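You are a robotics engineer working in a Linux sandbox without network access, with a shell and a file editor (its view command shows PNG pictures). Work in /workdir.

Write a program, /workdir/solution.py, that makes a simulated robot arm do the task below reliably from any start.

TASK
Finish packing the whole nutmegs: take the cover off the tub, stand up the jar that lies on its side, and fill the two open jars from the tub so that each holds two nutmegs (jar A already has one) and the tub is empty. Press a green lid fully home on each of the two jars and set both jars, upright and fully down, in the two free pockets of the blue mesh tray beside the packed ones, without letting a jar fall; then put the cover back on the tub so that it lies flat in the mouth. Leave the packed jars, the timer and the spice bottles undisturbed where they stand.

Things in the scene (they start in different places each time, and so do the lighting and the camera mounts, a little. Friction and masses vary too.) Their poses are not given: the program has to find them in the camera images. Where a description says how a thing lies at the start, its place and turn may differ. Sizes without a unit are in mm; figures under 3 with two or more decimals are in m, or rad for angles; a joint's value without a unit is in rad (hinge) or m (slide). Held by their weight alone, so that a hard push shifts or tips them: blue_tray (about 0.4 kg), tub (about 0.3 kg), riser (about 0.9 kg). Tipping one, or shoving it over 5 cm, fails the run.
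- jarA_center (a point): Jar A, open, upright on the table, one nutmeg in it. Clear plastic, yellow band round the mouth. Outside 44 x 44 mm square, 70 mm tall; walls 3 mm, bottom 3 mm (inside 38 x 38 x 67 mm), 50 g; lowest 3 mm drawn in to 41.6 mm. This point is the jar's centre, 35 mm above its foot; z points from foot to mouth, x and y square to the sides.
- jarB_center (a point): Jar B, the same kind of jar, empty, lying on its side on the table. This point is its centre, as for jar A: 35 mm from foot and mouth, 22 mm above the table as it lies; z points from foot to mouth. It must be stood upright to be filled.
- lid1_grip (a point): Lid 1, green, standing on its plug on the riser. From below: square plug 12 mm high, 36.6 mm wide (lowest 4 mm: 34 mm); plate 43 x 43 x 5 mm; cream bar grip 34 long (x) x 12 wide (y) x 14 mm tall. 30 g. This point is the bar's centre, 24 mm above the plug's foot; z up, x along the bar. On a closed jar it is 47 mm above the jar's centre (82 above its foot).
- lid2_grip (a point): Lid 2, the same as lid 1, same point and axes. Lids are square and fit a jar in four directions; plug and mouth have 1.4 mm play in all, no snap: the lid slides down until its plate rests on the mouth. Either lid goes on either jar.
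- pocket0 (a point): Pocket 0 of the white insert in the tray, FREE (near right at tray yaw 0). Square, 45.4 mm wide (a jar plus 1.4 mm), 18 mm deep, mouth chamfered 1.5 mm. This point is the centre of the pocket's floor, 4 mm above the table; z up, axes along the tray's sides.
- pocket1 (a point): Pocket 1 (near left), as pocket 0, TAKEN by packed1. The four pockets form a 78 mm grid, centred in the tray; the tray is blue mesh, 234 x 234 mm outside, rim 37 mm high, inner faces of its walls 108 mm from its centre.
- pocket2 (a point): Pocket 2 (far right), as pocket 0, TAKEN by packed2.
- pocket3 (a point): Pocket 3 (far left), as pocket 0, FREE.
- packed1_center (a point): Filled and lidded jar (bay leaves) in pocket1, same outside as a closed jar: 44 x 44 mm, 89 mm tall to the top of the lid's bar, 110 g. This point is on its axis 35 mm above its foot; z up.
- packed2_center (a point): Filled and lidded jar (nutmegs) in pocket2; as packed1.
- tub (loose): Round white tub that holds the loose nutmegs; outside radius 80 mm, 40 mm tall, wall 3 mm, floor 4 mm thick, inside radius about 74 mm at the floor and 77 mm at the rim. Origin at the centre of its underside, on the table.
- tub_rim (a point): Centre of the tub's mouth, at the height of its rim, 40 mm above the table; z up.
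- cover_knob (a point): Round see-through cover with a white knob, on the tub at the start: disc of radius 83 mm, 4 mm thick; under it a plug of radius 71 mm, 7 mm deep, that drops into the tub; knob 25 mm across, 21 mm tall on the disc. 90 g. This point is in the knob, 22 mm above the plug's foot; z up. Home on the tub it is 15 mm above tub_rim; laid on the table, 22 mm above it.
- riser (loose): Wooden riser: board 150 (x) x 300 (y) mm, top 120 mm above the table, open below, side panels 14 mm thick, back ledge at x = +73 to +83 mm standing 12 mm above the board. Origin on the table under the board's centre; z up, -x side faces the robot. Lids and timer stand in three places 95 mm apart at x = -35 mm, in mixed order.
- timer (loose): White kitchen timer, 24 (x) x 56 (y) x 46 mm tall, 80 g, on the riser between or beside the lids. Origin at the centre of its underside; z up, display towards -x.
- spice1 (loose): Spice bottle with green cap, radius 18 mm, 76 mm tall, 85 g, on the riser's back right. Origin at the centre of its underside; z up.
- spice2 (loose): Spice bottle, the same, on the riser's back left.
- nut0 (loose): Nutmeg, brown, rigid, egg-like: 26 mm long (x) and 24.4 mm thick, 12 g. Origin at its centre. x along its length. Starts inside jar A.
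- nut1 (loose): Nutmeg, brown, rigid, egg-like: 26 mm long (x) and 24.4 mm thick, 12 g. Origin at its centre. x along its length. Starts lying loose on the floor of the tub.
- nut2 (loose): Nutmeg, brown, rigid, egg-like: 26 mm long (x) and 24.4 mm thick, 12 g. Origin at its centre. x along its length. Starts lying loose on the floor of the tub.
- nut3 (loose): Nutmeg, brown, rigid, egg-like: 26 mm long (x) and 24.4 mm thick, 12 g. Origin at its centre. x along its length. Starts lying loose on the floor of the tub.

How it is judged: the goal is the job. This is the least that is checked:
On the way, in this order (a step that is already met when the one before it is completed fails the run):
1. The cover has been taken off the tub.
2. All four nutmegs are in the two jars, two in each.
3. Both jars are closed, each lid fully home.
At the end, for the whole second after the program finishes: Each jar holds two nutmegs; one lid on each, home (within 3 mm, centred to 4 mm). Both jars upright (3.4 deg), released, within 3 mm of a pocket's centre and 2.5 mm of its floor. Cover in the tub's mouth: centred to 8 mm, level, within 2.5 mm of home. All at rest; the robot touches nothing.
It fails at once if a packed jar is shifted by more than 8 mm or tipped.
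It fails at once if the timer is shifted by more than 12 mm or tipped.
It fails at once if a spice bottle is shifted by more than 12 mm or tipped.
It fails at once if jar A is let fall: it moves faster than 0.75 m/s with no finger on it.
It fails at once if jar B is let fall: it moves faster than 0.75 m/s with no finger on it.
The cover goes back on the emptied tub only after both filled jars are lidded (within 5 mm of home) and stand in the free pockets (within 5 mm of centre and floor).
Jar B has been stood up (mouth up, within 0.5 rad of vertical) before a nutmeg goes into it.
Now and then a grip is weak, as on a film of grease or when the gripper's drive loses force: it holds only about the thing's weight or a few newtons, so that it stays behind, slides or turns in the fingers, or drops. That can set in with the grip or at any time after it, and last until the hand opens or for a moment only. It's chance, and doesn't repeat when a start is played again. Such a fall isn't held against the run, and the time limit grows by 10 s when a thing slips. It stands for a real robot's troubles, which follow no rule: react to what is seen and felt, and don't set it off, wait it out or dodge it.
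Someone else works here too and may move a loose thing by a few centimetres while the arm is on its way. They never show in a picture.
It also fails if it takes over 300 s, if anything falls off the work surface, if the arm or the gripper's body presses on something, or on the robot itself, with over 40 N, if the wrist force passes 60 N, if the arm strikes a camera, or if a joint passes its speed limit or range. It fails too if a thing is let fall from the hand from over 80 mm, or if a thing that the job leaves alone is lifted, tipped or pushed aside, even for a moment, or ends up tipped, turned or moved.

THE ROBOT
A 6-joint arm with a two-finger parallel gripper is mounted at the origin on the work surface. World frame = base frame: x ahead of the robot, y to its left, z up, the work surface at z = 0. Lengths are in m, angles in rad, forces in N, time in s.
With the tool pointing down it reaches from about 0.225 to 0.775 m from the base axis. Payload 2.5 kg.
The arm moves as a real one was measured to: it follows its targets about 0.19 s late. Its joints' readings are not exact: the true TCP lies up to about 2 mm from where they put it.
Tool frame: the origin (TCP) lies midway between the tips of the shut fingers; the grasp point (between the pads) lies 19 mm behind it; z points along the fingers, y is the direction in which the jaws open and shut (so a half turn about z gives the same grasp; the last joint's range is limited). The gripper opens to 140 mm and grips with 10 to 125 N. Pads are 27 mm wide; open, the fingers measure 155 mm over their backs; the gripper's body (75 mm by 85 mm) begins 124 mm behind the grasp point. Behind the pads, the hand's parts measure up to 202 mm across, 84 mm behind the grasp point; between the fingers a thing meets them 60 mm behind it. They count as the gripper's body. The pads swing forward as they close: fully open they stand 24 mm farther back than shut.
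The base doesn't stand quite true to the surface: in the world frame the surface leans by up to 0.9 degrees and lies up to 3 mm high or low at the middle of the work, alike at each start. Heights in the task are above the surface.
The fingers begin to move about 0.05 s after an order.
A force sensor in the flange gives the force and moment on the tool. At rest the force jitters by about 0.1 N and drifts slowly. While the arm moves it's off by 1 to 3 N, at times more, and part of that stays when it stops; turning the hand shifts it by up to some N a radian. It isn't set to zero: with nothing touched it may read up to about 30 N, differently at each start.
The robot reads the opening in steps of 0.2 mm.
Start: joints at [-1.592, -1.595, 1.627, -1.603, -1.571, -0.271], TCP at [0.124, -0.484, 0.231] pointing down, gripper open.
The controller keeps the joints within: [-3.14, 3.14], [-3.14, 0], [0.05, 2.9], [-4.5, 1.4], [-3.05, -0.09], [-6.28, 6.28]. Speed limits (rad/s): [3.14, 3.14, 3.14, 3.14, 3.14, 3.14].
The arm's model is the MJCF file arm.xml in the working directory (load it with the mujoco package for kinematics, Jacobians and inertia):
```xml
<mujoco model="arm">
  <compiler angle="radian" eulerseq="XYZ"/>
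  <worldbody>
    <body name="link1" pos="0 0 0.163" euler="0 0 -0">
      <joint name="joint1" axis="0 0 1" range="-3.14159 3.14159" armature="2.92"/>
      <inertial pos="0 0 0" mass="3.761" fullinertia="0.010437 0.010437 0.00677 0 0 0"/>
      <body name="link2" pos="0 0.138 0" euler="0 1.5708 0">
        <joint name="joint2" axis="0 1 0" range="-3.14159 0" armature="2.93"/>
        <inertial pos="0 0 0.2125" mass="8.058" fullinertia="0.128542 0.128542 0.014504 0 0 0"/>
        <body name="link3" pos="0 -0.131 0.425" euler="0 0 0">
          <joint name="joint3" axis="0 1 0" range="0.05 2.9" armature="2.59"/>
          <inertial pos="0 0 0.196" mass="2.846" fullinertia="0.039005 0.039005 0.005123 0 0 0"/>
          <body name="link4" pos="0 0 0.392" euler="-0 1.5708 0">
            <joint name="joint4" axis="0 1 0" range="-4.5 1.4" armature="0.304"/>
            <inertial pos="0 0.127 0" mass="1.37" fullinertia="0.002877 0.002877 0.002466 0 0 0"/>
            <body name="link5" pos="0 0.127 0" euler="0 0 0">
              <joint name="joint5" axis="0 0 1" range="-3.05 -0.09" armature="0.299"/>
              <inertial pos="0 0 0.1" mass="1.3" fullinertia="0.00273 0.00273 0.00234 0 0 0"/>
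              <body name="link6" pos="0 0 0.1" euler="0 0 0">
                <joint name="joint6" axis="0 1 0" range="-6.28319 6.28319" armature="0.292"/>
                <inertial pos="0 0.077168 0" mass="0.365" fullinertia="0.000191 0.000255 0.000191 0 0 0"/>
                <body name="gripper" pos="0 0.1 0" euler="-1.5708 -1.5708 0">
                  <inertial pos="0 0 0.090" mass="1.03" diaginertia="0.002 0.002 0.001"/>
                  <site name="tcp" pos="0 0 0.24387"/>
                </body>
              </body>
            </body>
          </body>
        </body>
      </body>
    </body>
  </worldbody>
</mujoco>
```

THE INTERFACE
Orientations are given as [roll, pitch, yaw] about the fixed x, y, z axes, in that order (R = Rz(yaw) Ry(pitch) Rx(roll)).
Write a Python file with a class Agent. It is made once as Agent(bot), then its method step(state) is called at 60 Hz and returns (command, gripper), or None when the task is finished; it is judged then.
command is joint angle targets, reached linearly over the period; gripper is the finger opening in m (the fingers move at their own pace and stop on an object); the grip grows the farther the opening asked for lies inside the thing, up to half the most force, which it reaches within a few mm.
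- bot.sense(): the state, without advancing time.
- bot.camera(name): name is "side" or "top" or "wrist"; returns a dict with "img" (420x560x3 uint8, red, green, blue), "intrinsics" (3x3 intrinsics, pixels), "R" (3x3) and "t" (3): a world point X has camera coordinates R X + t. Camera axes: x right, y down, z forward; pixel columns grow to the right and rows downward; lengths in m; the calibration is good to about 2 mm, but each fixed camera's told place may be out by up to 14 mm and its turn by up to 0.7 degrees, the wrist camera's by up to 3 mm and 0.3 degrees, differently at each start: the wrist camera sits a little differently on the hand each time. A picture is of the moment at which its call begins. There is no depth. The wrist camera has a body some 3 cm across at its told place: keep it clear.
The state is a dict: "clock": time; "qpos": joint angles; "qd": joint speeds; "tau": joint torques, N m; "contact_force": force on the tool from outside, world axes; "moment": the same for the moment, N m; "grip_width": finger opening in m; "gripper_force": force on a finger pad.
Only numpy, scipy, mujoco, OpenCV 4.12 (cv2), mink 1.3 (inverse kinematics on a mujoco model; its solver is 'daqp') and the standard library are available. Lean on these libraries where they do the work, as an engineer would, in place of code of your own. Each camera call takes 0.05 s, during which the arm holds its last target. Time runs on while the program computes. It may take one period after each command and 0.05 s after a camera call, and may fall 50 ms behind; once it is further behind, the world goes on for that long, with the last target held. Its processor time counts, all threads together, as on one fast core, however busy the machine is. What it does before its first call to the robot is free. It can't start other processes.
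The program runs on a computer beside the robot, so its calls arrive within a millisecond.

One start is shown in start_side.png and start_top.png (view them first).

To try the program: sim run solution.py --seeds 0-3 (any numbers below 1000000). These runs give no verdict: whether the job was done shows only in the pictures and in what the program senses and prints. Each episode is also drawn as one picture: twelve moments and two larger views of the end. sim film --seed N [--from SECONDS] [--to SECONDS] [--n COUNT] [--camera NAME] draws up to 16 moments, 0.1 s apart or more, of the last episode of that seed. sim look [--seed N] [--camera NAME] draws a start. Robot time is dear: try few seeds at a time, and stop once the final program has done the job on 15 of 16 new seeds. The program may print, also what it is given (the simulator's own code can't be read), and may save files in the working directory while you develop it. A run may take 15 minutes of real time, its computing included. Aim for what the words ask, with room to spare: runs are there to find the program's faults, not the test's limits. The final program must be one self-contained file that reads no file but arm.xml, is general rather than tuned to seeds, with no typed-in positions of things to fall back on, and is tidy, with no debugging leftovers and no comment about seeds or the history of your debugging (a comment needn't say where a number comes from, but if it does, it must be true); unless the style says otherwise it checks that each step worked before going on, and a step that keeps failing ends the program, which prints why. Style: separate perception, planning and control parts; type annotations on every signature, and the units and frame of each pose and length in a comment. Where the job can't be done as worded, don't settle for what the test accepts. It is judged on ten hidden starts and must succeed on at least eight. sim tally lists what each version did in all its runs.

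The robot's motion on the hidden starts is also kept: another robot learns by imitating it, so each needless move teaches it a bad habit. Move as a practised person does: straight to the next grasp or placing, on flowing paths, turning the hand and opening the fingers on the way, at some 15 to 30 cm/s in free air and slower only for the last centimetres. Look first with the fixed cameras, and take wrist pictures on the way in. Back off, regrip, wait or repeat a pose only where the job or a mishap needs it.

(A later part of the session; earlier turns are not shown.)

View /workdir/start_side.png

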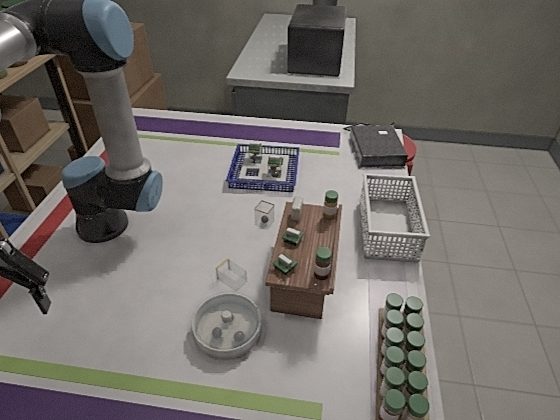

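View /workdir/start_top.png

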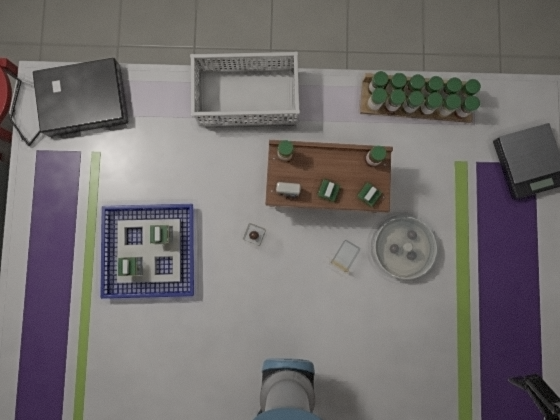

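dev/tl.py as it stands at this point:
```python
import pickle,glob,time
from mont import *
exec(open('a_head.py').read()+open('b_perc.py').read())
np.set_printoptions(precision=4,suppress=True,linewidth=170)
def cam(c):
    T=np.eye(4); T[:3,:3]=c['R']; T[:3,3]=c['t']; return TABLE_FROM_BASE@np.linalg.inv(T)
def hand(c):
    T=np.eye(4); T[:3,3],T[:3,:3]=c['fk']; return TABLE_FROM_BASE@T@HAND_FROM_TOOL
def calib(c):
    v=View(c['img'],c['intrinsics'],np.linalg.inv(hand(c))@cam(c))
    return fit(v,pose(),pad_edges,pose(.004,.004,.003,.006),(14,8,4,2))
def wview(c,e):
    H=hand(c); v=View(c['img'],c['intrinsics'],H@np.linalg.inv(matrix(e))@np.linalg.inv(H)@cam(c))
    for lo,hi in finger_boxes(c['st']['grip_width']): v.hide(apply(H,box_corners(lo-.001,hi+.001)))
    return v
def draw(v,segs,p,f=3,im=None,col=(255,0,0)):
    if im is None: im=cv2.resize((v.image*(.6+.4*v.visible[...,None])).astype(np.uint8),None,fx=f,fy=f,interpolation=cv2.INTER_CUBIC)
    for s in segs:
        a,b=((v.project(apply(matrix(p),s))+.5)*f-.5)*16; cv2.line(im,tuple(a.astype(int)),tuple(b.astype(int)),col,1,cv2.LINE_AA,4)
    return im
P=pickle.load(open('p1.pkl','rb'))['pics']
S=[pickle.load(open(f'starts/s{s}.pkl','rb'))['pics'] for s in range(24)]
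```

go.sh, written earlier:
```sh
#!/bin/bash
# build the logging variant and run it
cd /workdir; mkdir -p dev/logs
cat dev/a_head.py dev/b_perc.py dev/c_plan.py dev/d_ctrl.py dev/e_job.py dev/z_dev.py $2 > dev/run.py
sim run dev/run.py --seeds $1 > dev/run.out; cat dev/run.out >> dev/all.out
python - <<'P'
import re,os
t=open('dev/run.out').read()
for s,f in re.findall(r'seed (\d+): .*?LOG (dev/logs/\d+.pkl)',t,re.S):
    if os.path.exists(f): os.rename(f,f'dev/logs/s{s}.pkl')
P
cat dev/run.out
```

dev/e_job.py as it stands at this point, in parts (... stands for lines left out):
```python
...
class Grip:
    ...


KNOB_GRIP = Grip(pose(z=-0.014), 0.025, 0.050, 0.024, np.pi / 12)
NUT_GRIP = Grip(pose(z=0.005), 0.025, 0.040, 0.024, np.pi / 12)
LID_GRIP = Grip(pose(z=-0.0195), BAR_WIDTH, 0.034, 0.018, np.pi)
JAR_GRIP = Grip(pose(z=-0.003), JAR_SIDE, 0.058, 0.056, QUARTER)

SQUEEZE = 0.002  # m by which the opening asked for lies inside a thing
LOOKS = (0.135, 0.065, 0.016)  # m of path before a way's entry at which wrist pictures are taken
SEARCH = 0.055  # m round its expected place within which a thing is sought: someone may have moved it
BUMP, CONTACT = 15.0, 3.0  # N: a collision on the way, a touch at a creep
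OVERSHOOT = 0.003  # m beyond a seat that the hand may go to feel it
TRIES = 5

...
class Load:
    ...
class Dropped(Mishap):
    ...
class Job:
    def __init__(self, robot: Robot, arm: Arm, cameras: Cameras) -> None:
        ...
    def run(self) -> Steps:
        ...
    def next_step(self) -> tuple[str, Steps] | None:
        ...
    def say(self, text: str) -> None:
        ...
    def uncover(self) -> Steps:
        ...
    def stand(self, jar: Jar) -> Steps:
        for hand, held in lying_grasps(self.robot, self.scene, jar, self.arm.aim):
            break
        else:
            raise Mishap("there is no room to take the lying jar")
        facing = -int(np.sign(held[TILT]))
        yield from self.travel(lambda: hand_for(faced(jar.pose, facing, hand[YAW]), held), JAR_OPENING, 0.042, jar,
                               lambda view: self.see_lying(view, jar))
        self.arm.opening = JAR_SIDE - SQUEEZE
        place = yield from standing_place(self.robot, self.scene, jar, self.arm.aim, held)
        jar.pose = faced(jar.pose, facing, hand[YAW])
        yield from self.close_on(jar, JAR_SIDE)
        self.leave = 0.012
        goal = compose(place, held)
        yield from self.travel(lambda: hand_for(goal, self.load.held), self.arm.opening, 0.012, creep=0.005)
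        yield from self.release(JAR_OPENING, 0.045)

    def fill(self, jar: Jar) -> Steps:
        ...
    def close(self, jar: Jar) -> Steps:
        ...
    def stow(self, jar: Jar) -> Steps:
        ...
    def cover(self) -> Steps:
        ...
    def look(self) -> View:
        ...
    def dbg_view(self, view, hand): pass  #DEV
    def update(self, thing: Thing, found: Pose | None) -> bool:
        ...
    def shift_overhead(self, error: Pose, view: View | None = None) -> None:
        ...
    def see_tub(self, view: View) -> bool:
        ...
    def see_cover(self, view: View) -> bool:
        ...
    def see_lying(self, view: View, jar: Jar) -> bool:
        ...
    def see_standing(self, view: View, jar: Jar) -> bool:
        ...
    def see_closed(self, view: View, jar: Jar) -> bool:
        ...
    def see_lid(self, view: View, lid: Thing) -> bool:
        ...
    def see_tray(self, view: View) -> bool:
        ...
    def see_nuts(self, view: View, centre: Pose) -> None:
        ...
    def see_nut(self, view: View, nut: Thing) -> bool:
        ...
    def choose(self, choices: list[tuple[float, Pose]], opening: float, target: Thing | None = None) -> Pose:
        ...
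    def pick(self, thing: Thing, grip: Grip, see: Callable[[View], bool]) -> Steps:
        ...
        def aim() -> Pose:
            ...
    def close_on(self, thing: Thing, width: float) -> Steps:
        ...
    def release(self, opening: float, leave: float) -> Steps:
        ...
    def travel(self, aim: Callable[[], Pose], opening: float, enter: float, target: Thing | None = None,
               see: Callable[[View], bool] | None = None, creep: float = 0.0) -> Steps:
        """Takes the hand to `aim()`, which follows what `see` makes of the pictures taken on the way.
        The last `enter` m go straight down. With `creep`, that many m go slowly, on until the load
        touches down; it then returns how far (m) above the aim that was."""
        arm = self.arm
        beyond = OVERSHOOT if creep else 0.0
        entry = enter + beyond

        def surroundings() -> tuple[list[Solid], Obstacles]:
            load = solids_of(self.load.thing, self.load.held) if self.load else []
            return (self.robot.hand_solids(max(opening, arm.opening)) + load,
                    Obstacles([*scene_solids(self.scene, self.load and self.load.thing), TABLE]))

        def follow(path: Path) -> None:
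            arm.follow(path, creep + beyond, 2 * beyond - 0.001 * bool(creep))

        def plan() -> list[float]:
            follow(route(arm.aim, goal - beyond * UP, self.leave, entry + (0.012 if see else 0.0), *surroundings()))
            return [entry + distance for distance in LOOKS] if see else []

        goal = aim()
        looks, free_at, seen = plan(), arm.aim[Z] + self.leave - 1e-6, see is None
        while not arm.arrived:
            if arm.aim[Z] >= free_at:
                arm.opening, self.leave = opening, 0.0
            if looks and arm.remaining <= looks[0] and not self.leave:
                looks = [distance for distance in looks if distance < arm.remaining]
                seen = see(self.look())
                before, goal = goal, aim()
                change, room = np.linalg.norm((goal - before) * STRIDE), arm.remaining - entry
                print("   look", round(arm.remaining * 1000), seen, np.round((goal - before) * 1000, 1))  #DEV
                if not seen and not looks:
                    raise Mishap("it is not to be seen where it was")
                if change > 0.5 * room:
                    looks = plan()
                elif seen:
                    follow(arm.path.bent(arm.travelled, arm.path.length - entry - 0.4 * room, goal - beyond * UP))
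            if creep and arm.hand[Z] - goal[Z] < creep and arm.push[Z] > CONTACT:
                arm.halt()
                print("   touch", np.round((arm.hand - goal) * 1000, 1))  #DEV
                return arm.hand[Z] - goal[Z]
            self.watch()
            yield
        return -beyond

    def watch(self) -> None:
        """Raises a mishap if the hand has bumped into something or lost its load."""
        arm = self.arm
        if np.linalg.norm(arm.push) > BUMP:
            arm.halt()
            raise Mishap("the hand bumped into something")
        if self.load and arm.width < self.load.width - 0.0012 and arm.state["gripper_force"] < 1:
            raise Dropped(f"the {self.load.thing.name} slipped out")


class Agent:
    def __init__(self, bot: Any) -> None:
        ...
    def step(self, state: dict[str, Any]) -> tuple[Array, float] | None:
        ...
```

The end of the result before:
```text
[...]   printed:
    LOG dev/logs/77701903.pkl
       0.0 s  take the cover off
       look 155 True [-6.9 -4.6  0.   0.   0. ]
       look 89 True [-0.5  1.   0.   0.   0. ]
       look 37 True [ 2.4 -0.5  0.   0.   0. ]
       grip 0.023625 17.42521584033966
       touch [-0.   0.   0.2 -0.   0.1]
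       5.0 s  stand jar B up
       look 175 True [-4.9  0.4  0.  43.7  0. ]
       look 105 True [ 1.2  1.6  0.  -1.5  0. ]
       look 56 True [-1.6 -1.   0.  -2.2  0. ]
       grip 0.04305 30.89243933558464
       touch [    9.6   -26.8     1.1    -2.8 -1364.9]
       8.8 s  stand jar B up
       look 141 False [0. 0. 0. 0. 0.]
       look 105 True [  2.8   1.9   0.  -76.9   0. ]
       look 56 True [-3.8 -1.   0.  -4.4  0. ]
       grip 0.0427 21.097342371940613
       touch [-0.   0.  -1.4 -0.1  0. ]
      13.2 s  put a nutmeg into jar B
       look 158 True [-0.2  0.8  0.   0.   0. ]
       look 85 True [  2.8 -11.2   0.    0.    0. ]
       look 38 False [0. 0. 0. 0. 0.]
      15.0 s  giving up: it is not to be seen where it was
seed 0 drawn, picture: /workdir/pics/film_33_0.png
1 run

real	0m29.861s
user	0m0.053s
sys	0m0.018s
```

```bash
cd /workdir/dev; cat > lg.py <<'E'
from tl import *
def load(s):
    f=open(f'/workdir/dev/logs/s{s}.pkl','rb'); pics=[]; st=[]
    try:
        while True:
            k,v=pickle.load(f); (pics if k=='pic' else st).append(v)
    except (EOFError,pickle.UnpicklingError): pass
    return pics,np.array(st)
def sheet(pics,t0=0,t1=999,cols=5,out='/workdir/dev/m.png',crop=None,f=None):
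    ims=[]
    for i,c in enumerate(pics):
        if t0<=c['st']['clock']<=t1:
            im=c['img'].copy()
            if crop: im=im[crop[1]:crop[3],crop[0]:crop[2]].copy()
            cv2.putText(im,f"{i} {c['st']['clock']:.1f}",(4,18),0,.6,(255,255,0),1); ims.append(im)
    mont(ims,out,cols,f or 1900/cols/ims[0].shape[1])
def plot(L,t0,t1,out='/workdir/dev/m2.png'):
    L=L[(L[:,0]>=t0)&(L[:,0]<=t1)]; v=np.r_[0,np.linalg.norm(np.diff(L[:,1:4],axis=0),axis=1)/np.diff(L[:,0])]
    rows=[('speed',[v]),('z',[L[:,3],L[:,8]]),('yaw,tilt',[L[:,4],L[:,5]]),('push',[L[:,-3],L[:,-2],L[:,-1]]),('width',[L[:,17],L[:,19]]),('gforce',[L[:,18]])]
    W,H=1800,170; im=np.full((H*len(rows)+20,W,3),255,np.uint8)
    x=(L[:,0]-L[0,0])/(L[-1,0]-L[0,0])*(W-1)
    for t in np.arange(np.ceil(L[0,0]),L[-1,0],max(1,int((L[-1,0]-L[0,0])/25))):
        u=int((t-L[0,0])/(L[-1,0]-L[0,0])*(W-1)); cv2.line(im,(u,0),(u,H*len(rows)),(225,225,225)); cv2.putText(im,f'{t:.0f}',(u,H*len(rows)+15),0,.45,(0,0,0))
    for k,(n,ys) in enumerate(rows):
        lo,hi=min(y.min() for y in ys),max(y.max() for y in ys)
        for y,c in zip(ys,[(255,0,0),(0,150,0),(0,0,255)]): cv2.polylines(im,[np.c_[x,H*(k+1)-5-(y-lo)/(hi-lo+1e-9)*(H-15)].astype(np.int32)],False,c,1,cv2.LINE_AA)
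        cv2.putText(im,f'{n} {lo:.3f}..{hi:.3f}',(4,H*k+14),0,.5,(0,0,0))
    cv2.imwrite(out,im)
E
python -c "
from lg import *
p,L=load(0); sheet(p); plot(L,0,99)"
```

View /workdir/dev/m.png

View /workdir/dev/m2.png

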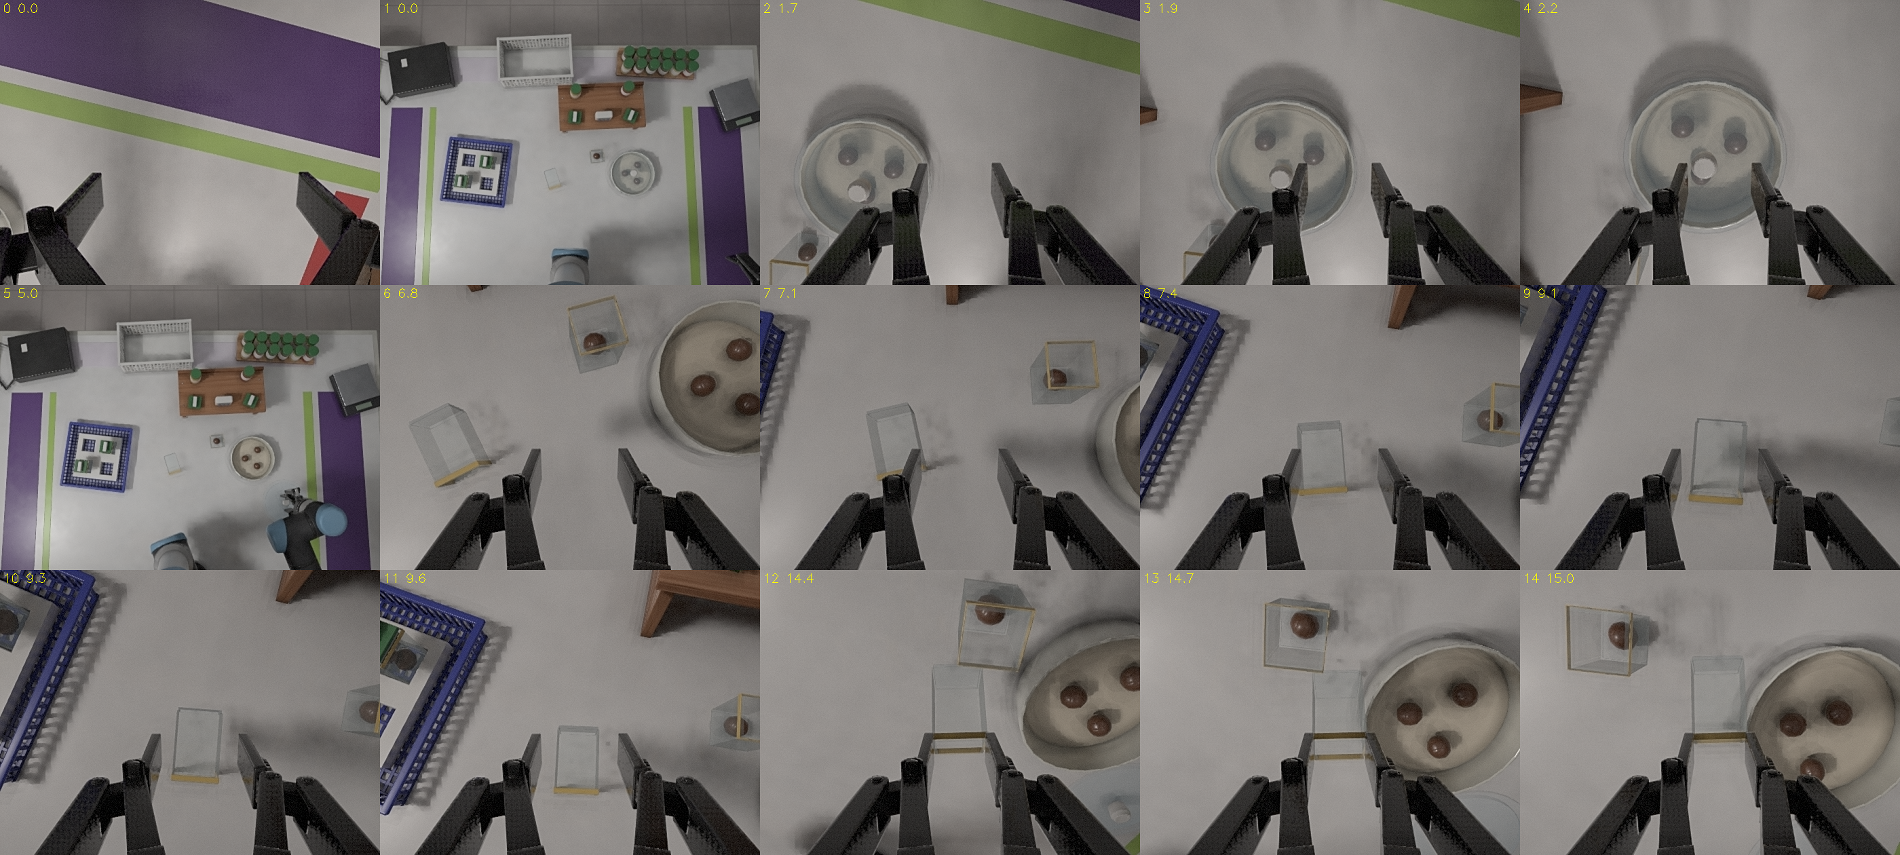

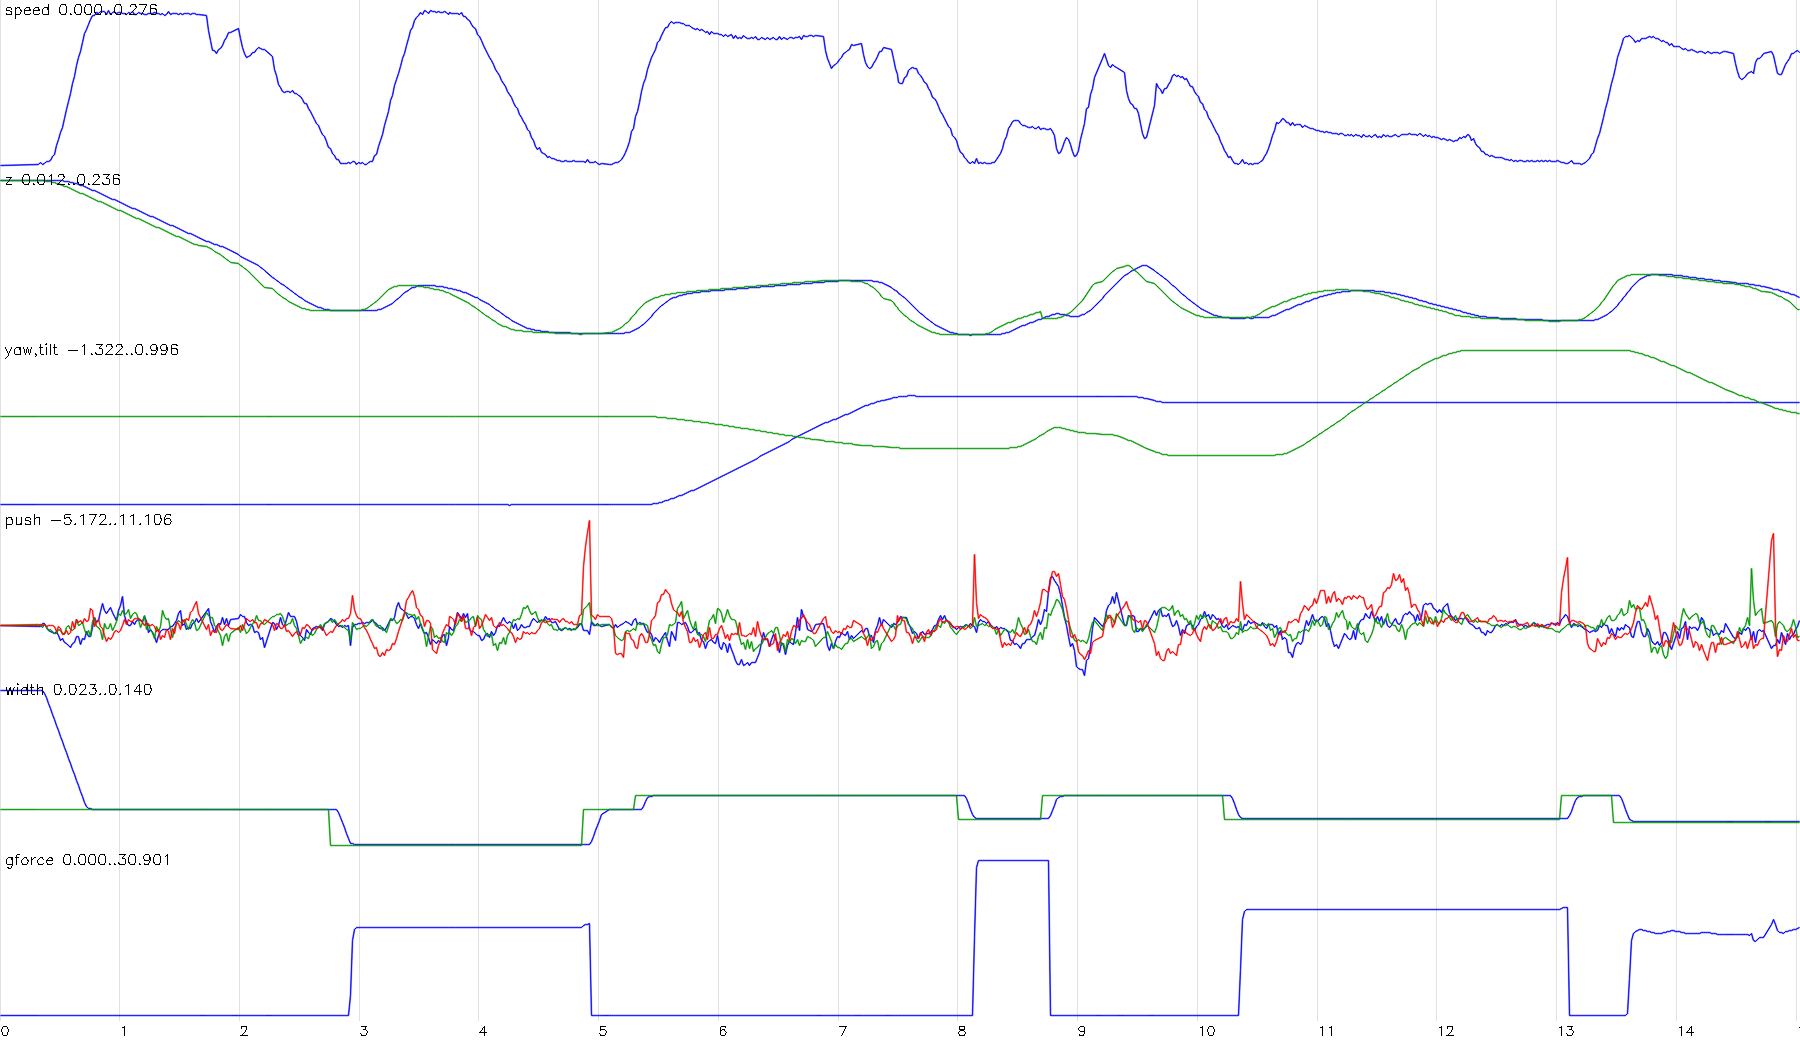

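```bash
cd /workdir/dev; python - <<'E'
s=open('e_job.py').read()
def R(a,b):
    global s
    assert a in s,a
    s=s.replace(a,b)
R('if creep and arm.hand[Z] - goal[Z] < creep and arm.push','if arm.remaining < creep + beyond - 0.001 and arm.push')
R('''            if arm.aim[Z] >= free_at:
                arm.opening, self.leave = opening, 0.0
''','''            if arm.aim[Z] >= free_at:
                self.leave = 0.0
            if arm.hand[Z] >= free_at - 0.001:
                arm.opening = opening
''')
R('self.release(JAR_OPENING, 0.045)','self.release(JAR_OPENING, JAR_HEIGHT + 0.016 - self.arm.hand[Z])')
R('arm.width < self.load.width - 0.0012 and','arm.width < arm.opening + 0.0003 and')
R('SQUEEZE = 0.002 ','SQUEEZE = 0.0023 ')
open('e_job.py','w').write(s)
E
./go.sh 0; python -c "
from lg import *
p,L=load(0); sheet(p,10,99,7,crop=(100,60,480,380)); plot(L,10,99)"
```

View /workdir/dev/m.png

View /workdir/dev/m2.png

```text
seed 0: ran (29.17 s, 0.17 s of it while the program computed)
  peaks (forces smoothed over 0.04 s; joint_speed as a share of its limit): {'wrist_N': 6.17, 'joint_speed': 0.55}
  printed:
    LOG dev/logs/77701903.pkl
       0.0 s  take the cover off
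       look 155 True [-8.3 -3.4  0.   0.   0. ]
       look 89 True [ 1.9 -1.3  0.   0.   0. ]
       look 37 True [1.7 6.2 0.  0.  0. ]
       grip 0.02345 20.26538908481598
       touch [-0.   0.1  0.2 -0.   0.3]
       5.0 s  stand jar B up
       look 175 True [-4.7  0.3  0.  37.4  0. ]
       look 105 True [  1.3   2.1   0.  -23.4   0. ]
       look 56 True [-1.6 -2.8  0.  32.2  0. ]
       grip 0.04305 35.52083060145378
       touch [-0.   0.   0.4  0.   0.1]
      10.7 s  put a nutmeg into jar B
       look 157 True [-1.2 -1.2  0.   0.   0. ]
       look 86 True [1.  1.6 0.  0.  0. ]
       look 37 True [-0.2 -0.5  0.   0.   0. ]
       grip 0.023799999999999998 27.124110168910498
       look 145 True [-0.8 -0.7 -0.4  0.   0. ]
       look 73 True [0.3 0.4 0.  0.  0. ]
       look 27 True [0.4 0.2 0.  0.  0. ]
      15.4 s  put a nutmeg into jar A
       look 158 True [-0.1  0.2  0.   0.   0. ]
       look 86 True [ 0.5 -0.3  0.   0.   0. ]
       look 38 True [-0.7 -0.6  0.   0.   0. ]
       grip 0.02415 36.53124991902587
       look 143 True [-0.9 -2.   0.   0.   0. ]
       look 74 True [0.3 0.4 0.  0.  0. ]
       look 28 True [0.1 0.1 0.  0.  0. ]
      19.5 s  put a nutmeg into jar B
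       look 156 True [-0.1 -2.4  0.   0.   0. ]
       look 86 True [-0.5 -0.   0.   0.   0. ]
       look 38 True [0.2 0.7 0.  0.  0. ]
       grip 0.02415 37.65022141389636
       look 147 True [-0.4 -0.8  0.   0.   0. ]
       look 75 True [0.2 0.5 0.  0.  0. ]
       look 26 True [0.1 0.2 0.  0.  0. ]
      23.5 s  close jar B
       look 149 True [   -1.4     3.6     0.  -1539.4     0. ]
       look 150 True [   0.5   -0.7    0.  1578.3    0. ]
       look 152 True [-0.1 -0.1  0.  -0.4  0. ]
       look 79 True [ 0.3 -0.1  0.  -1.6  0. ]
       look 33 True [-0.1  0.   0.  -2.7  0. ]
       grip 0.0105 23.13545197248459
       look 154 False [0. 0. 0. 0. 0.]
       look 83 False [0. 0. 0. 0. 0.]
       look 36 False [0. 0. 0. 0. 0.]
      27.8 s  giving up: it is not to be seen where it was
seed 0 drawn, picture: /workdir/pics/film_34_0.png
1 run
```

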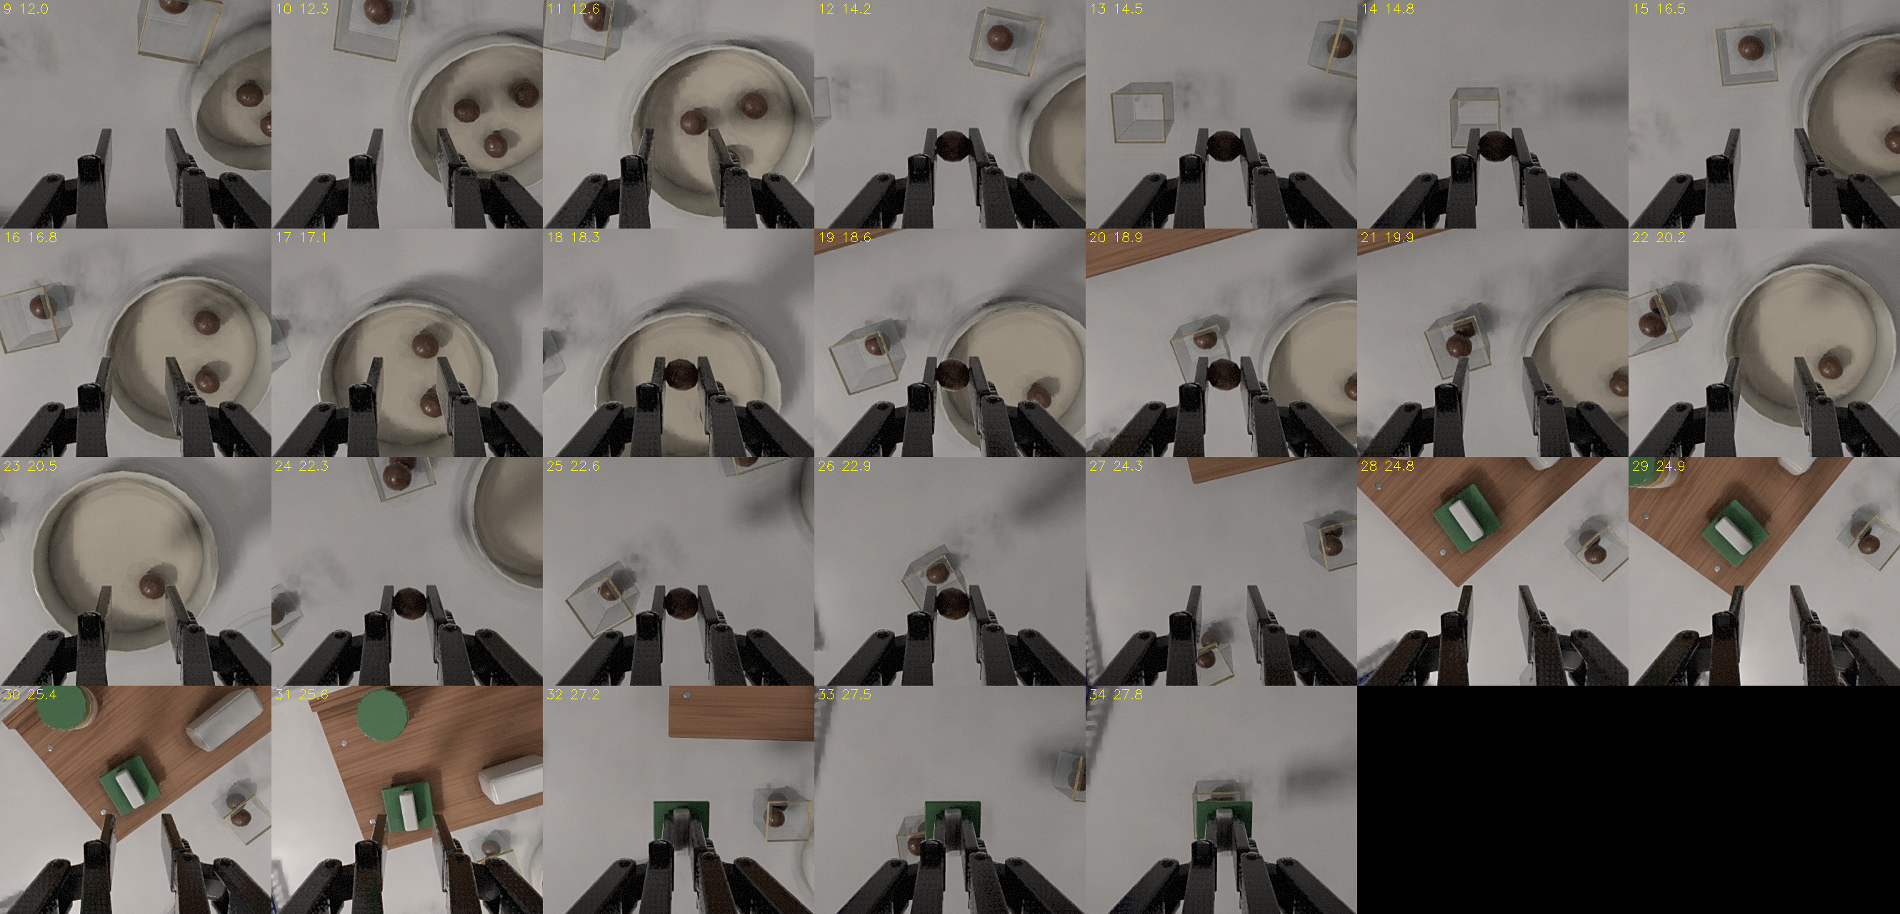

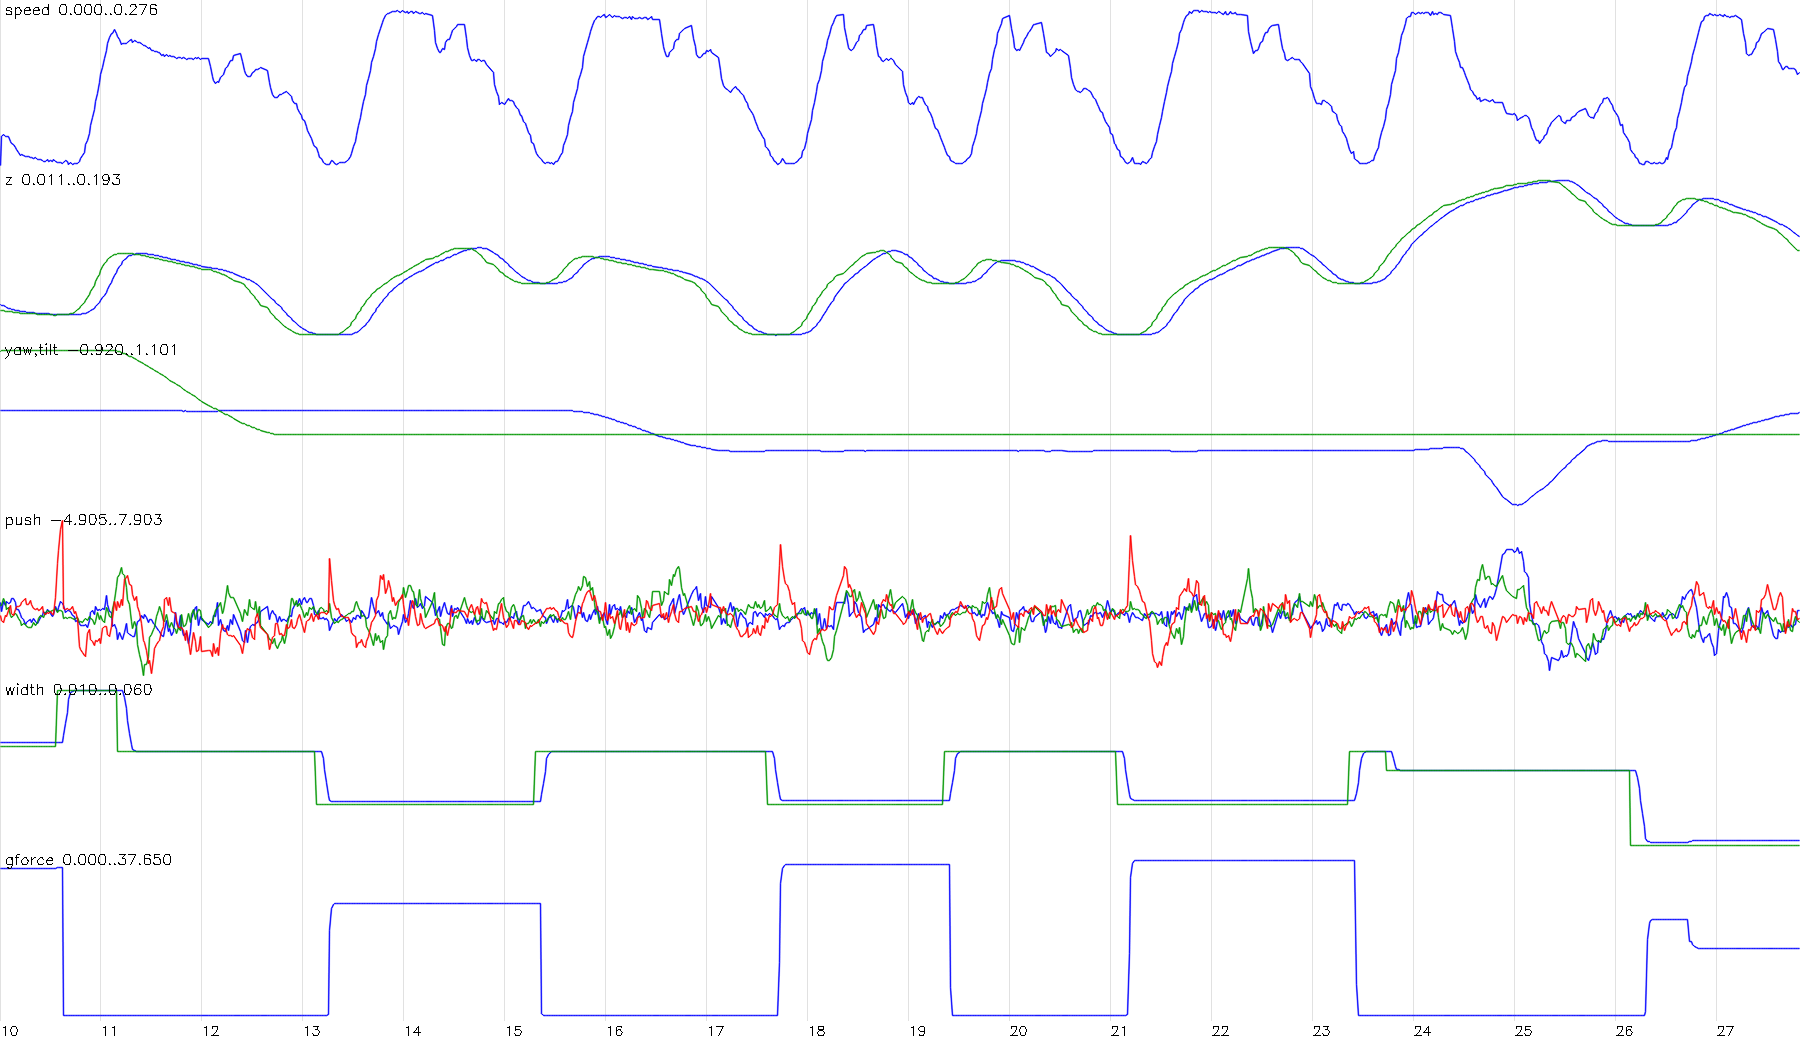

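```bash
cd /workdir/dev; cat >> lg.py <<'E'
class V:
    def __init__(s,seed):
        s.p,s.L=load(seed); c=s.p[0]; import os
        m=mujoco.MjModel.from_xml_path('/workdir/arm.xml'); d=mujoco.MjData(m); d.qpos[:]=c['st']['qpos']; mujoco.mj_kinematics(m,d)
        c['fk']=(d.site_xpos[0].copy(),d.site_xmat[0].reshape(3,3).copy()); s.told=np.linalg.inv(hand(c))@cam(c); s.mount=np.linalg.inv(matrix(calib(c)))@s.told
    def inhand(s,i):
        c=s.p[i]; v=View(c['img'],c['intrinsics'],s.mount)
        for lo,hi in finger_boxes(c['st']['grip_width']): v.hide(box_corners(lo-.001,hi+.001))
        return v
    def H(s,i): return cam(s.p[i])@np.linalg.inv(s.told)
    def view(s,i):
        v=s.inhand(i); v.rebase(s.H(i)); return v
    def thing(s,i,n): return [p for k,p in s.p[i]['scene'] if k==n]
def zoom(v,segs,p,f=4,h=55,at=None):
    im=draw(v,segs,p,f); u=(v.project(p[:3] if at is None else at)*f).astype(int); H=h*f; im=np.pad(im,((H,H),(H,H),(0,0))); u=np.clip(u,0,[560*f,420*f]); return im[u[1]:u[1]+2*H,u[0]:u[0]+2*H]
E
python -c "
from lg import *
a=V(0); ims=[]
for i in (2,3,4):
  v=a.view(i); t=TUB.find(v,a.thing(i,'tub')[0],.05); k=COVER.find(v,at(t,COVER_HOME),.008); print(t,k,fit.last[1:]); ims.append(zoom(v,knob_edges(v,t)[0].segments,at(t,COVER_HOME) if k is None else k,at=at(t,COVER_HOME)[:3]+[0,0,.02]))
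for i in (9,): v=a.view(i); ims.append(zoom(v,[],a.thing(i,'cover')[0]))
for i in (32,33,34,14):
  v=a.inhand(i); h=a.p[i]['load'][1]; print(h)
  for sp in (pose(.003,.001,0,.02),pose(.003,.001,.003,.02,.05)):
    p=fit(v,h,lid_edges,sp); print(p, fit.last[1:])
  ims.append(zoom(v,lid_edges(v,h)[0].segments,h))
mont(ims,'m.png',4)"
```

View /workdir/dev/m.png

```text
[ 0.4417 -0.2354  0.      0.      0.    ] None (np.float64(0.58), np.int64(7), 12, np.float64(0.41966857403611013))
[ 0.4425 -0.2356  0.      0.      0.    ] [ 0.4436 -0.2367  0.033   0.      0.    ] (np.float64(-0.07), np.int64(8), 11, np.float64(0.47599599395658576))
[ 0.443  -0.2354  0.      0.      0.    ] [ 0.4453 -0.2305  0.033   0.      0.    ] (np.float64(0.17), np.int64(10), 20, np.float64(1.1036653806940397))
[-0.      0.     -0.0194  0.     -0.0001]
[-0.0002 -0.     -0.0194 -0.0093 -0.0001] (np.float64(-1.86), np.int64(30), 32, np.float64(0.16485912152167026))
[-0.0037 -0.0002 -0.0285 -0.0081  0.0025] (np.float64(-0.24), np.int64(27), 29, np.float64(0.1049706669992064))
[-0.      0.     -0.0194  0.     -0.0001]
[-0.0003 -0.     -0.0194 -0.0067 -0.0001] (np.float64(-1.69), np.int64(28), 32, np.float64(0.08496067741996716))
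[-0.0038 -0.0002 -0.0285 -0.0075  0.001 ] (np.float64(-0.17), np.int64(27), 32, np.float64(0.13728106434966272))
[-0.      0.     -0.0194  0.     -0.0001]
[-0.0003  0.     -0.0194 -0.0052 -0.0001] (np.float64(-1.58), np.int64(28), 33, np.float64(0.10092712298867812))
[-0.0034 -0.0001 -0.0274 -0.0055  0.0026] (np.float64(-0.2), np.int64(28), 32, np.float64(0.11630209997407769))
[-0.      0.      0.0051  0.      0.0001]
None (np.float64(-0.2), np.int64(28), 32, np.float64(0.11630209997407769))
None (np.float64(-0.2), np.int64(28), 32, np.float64(0.11630209997407769))
```

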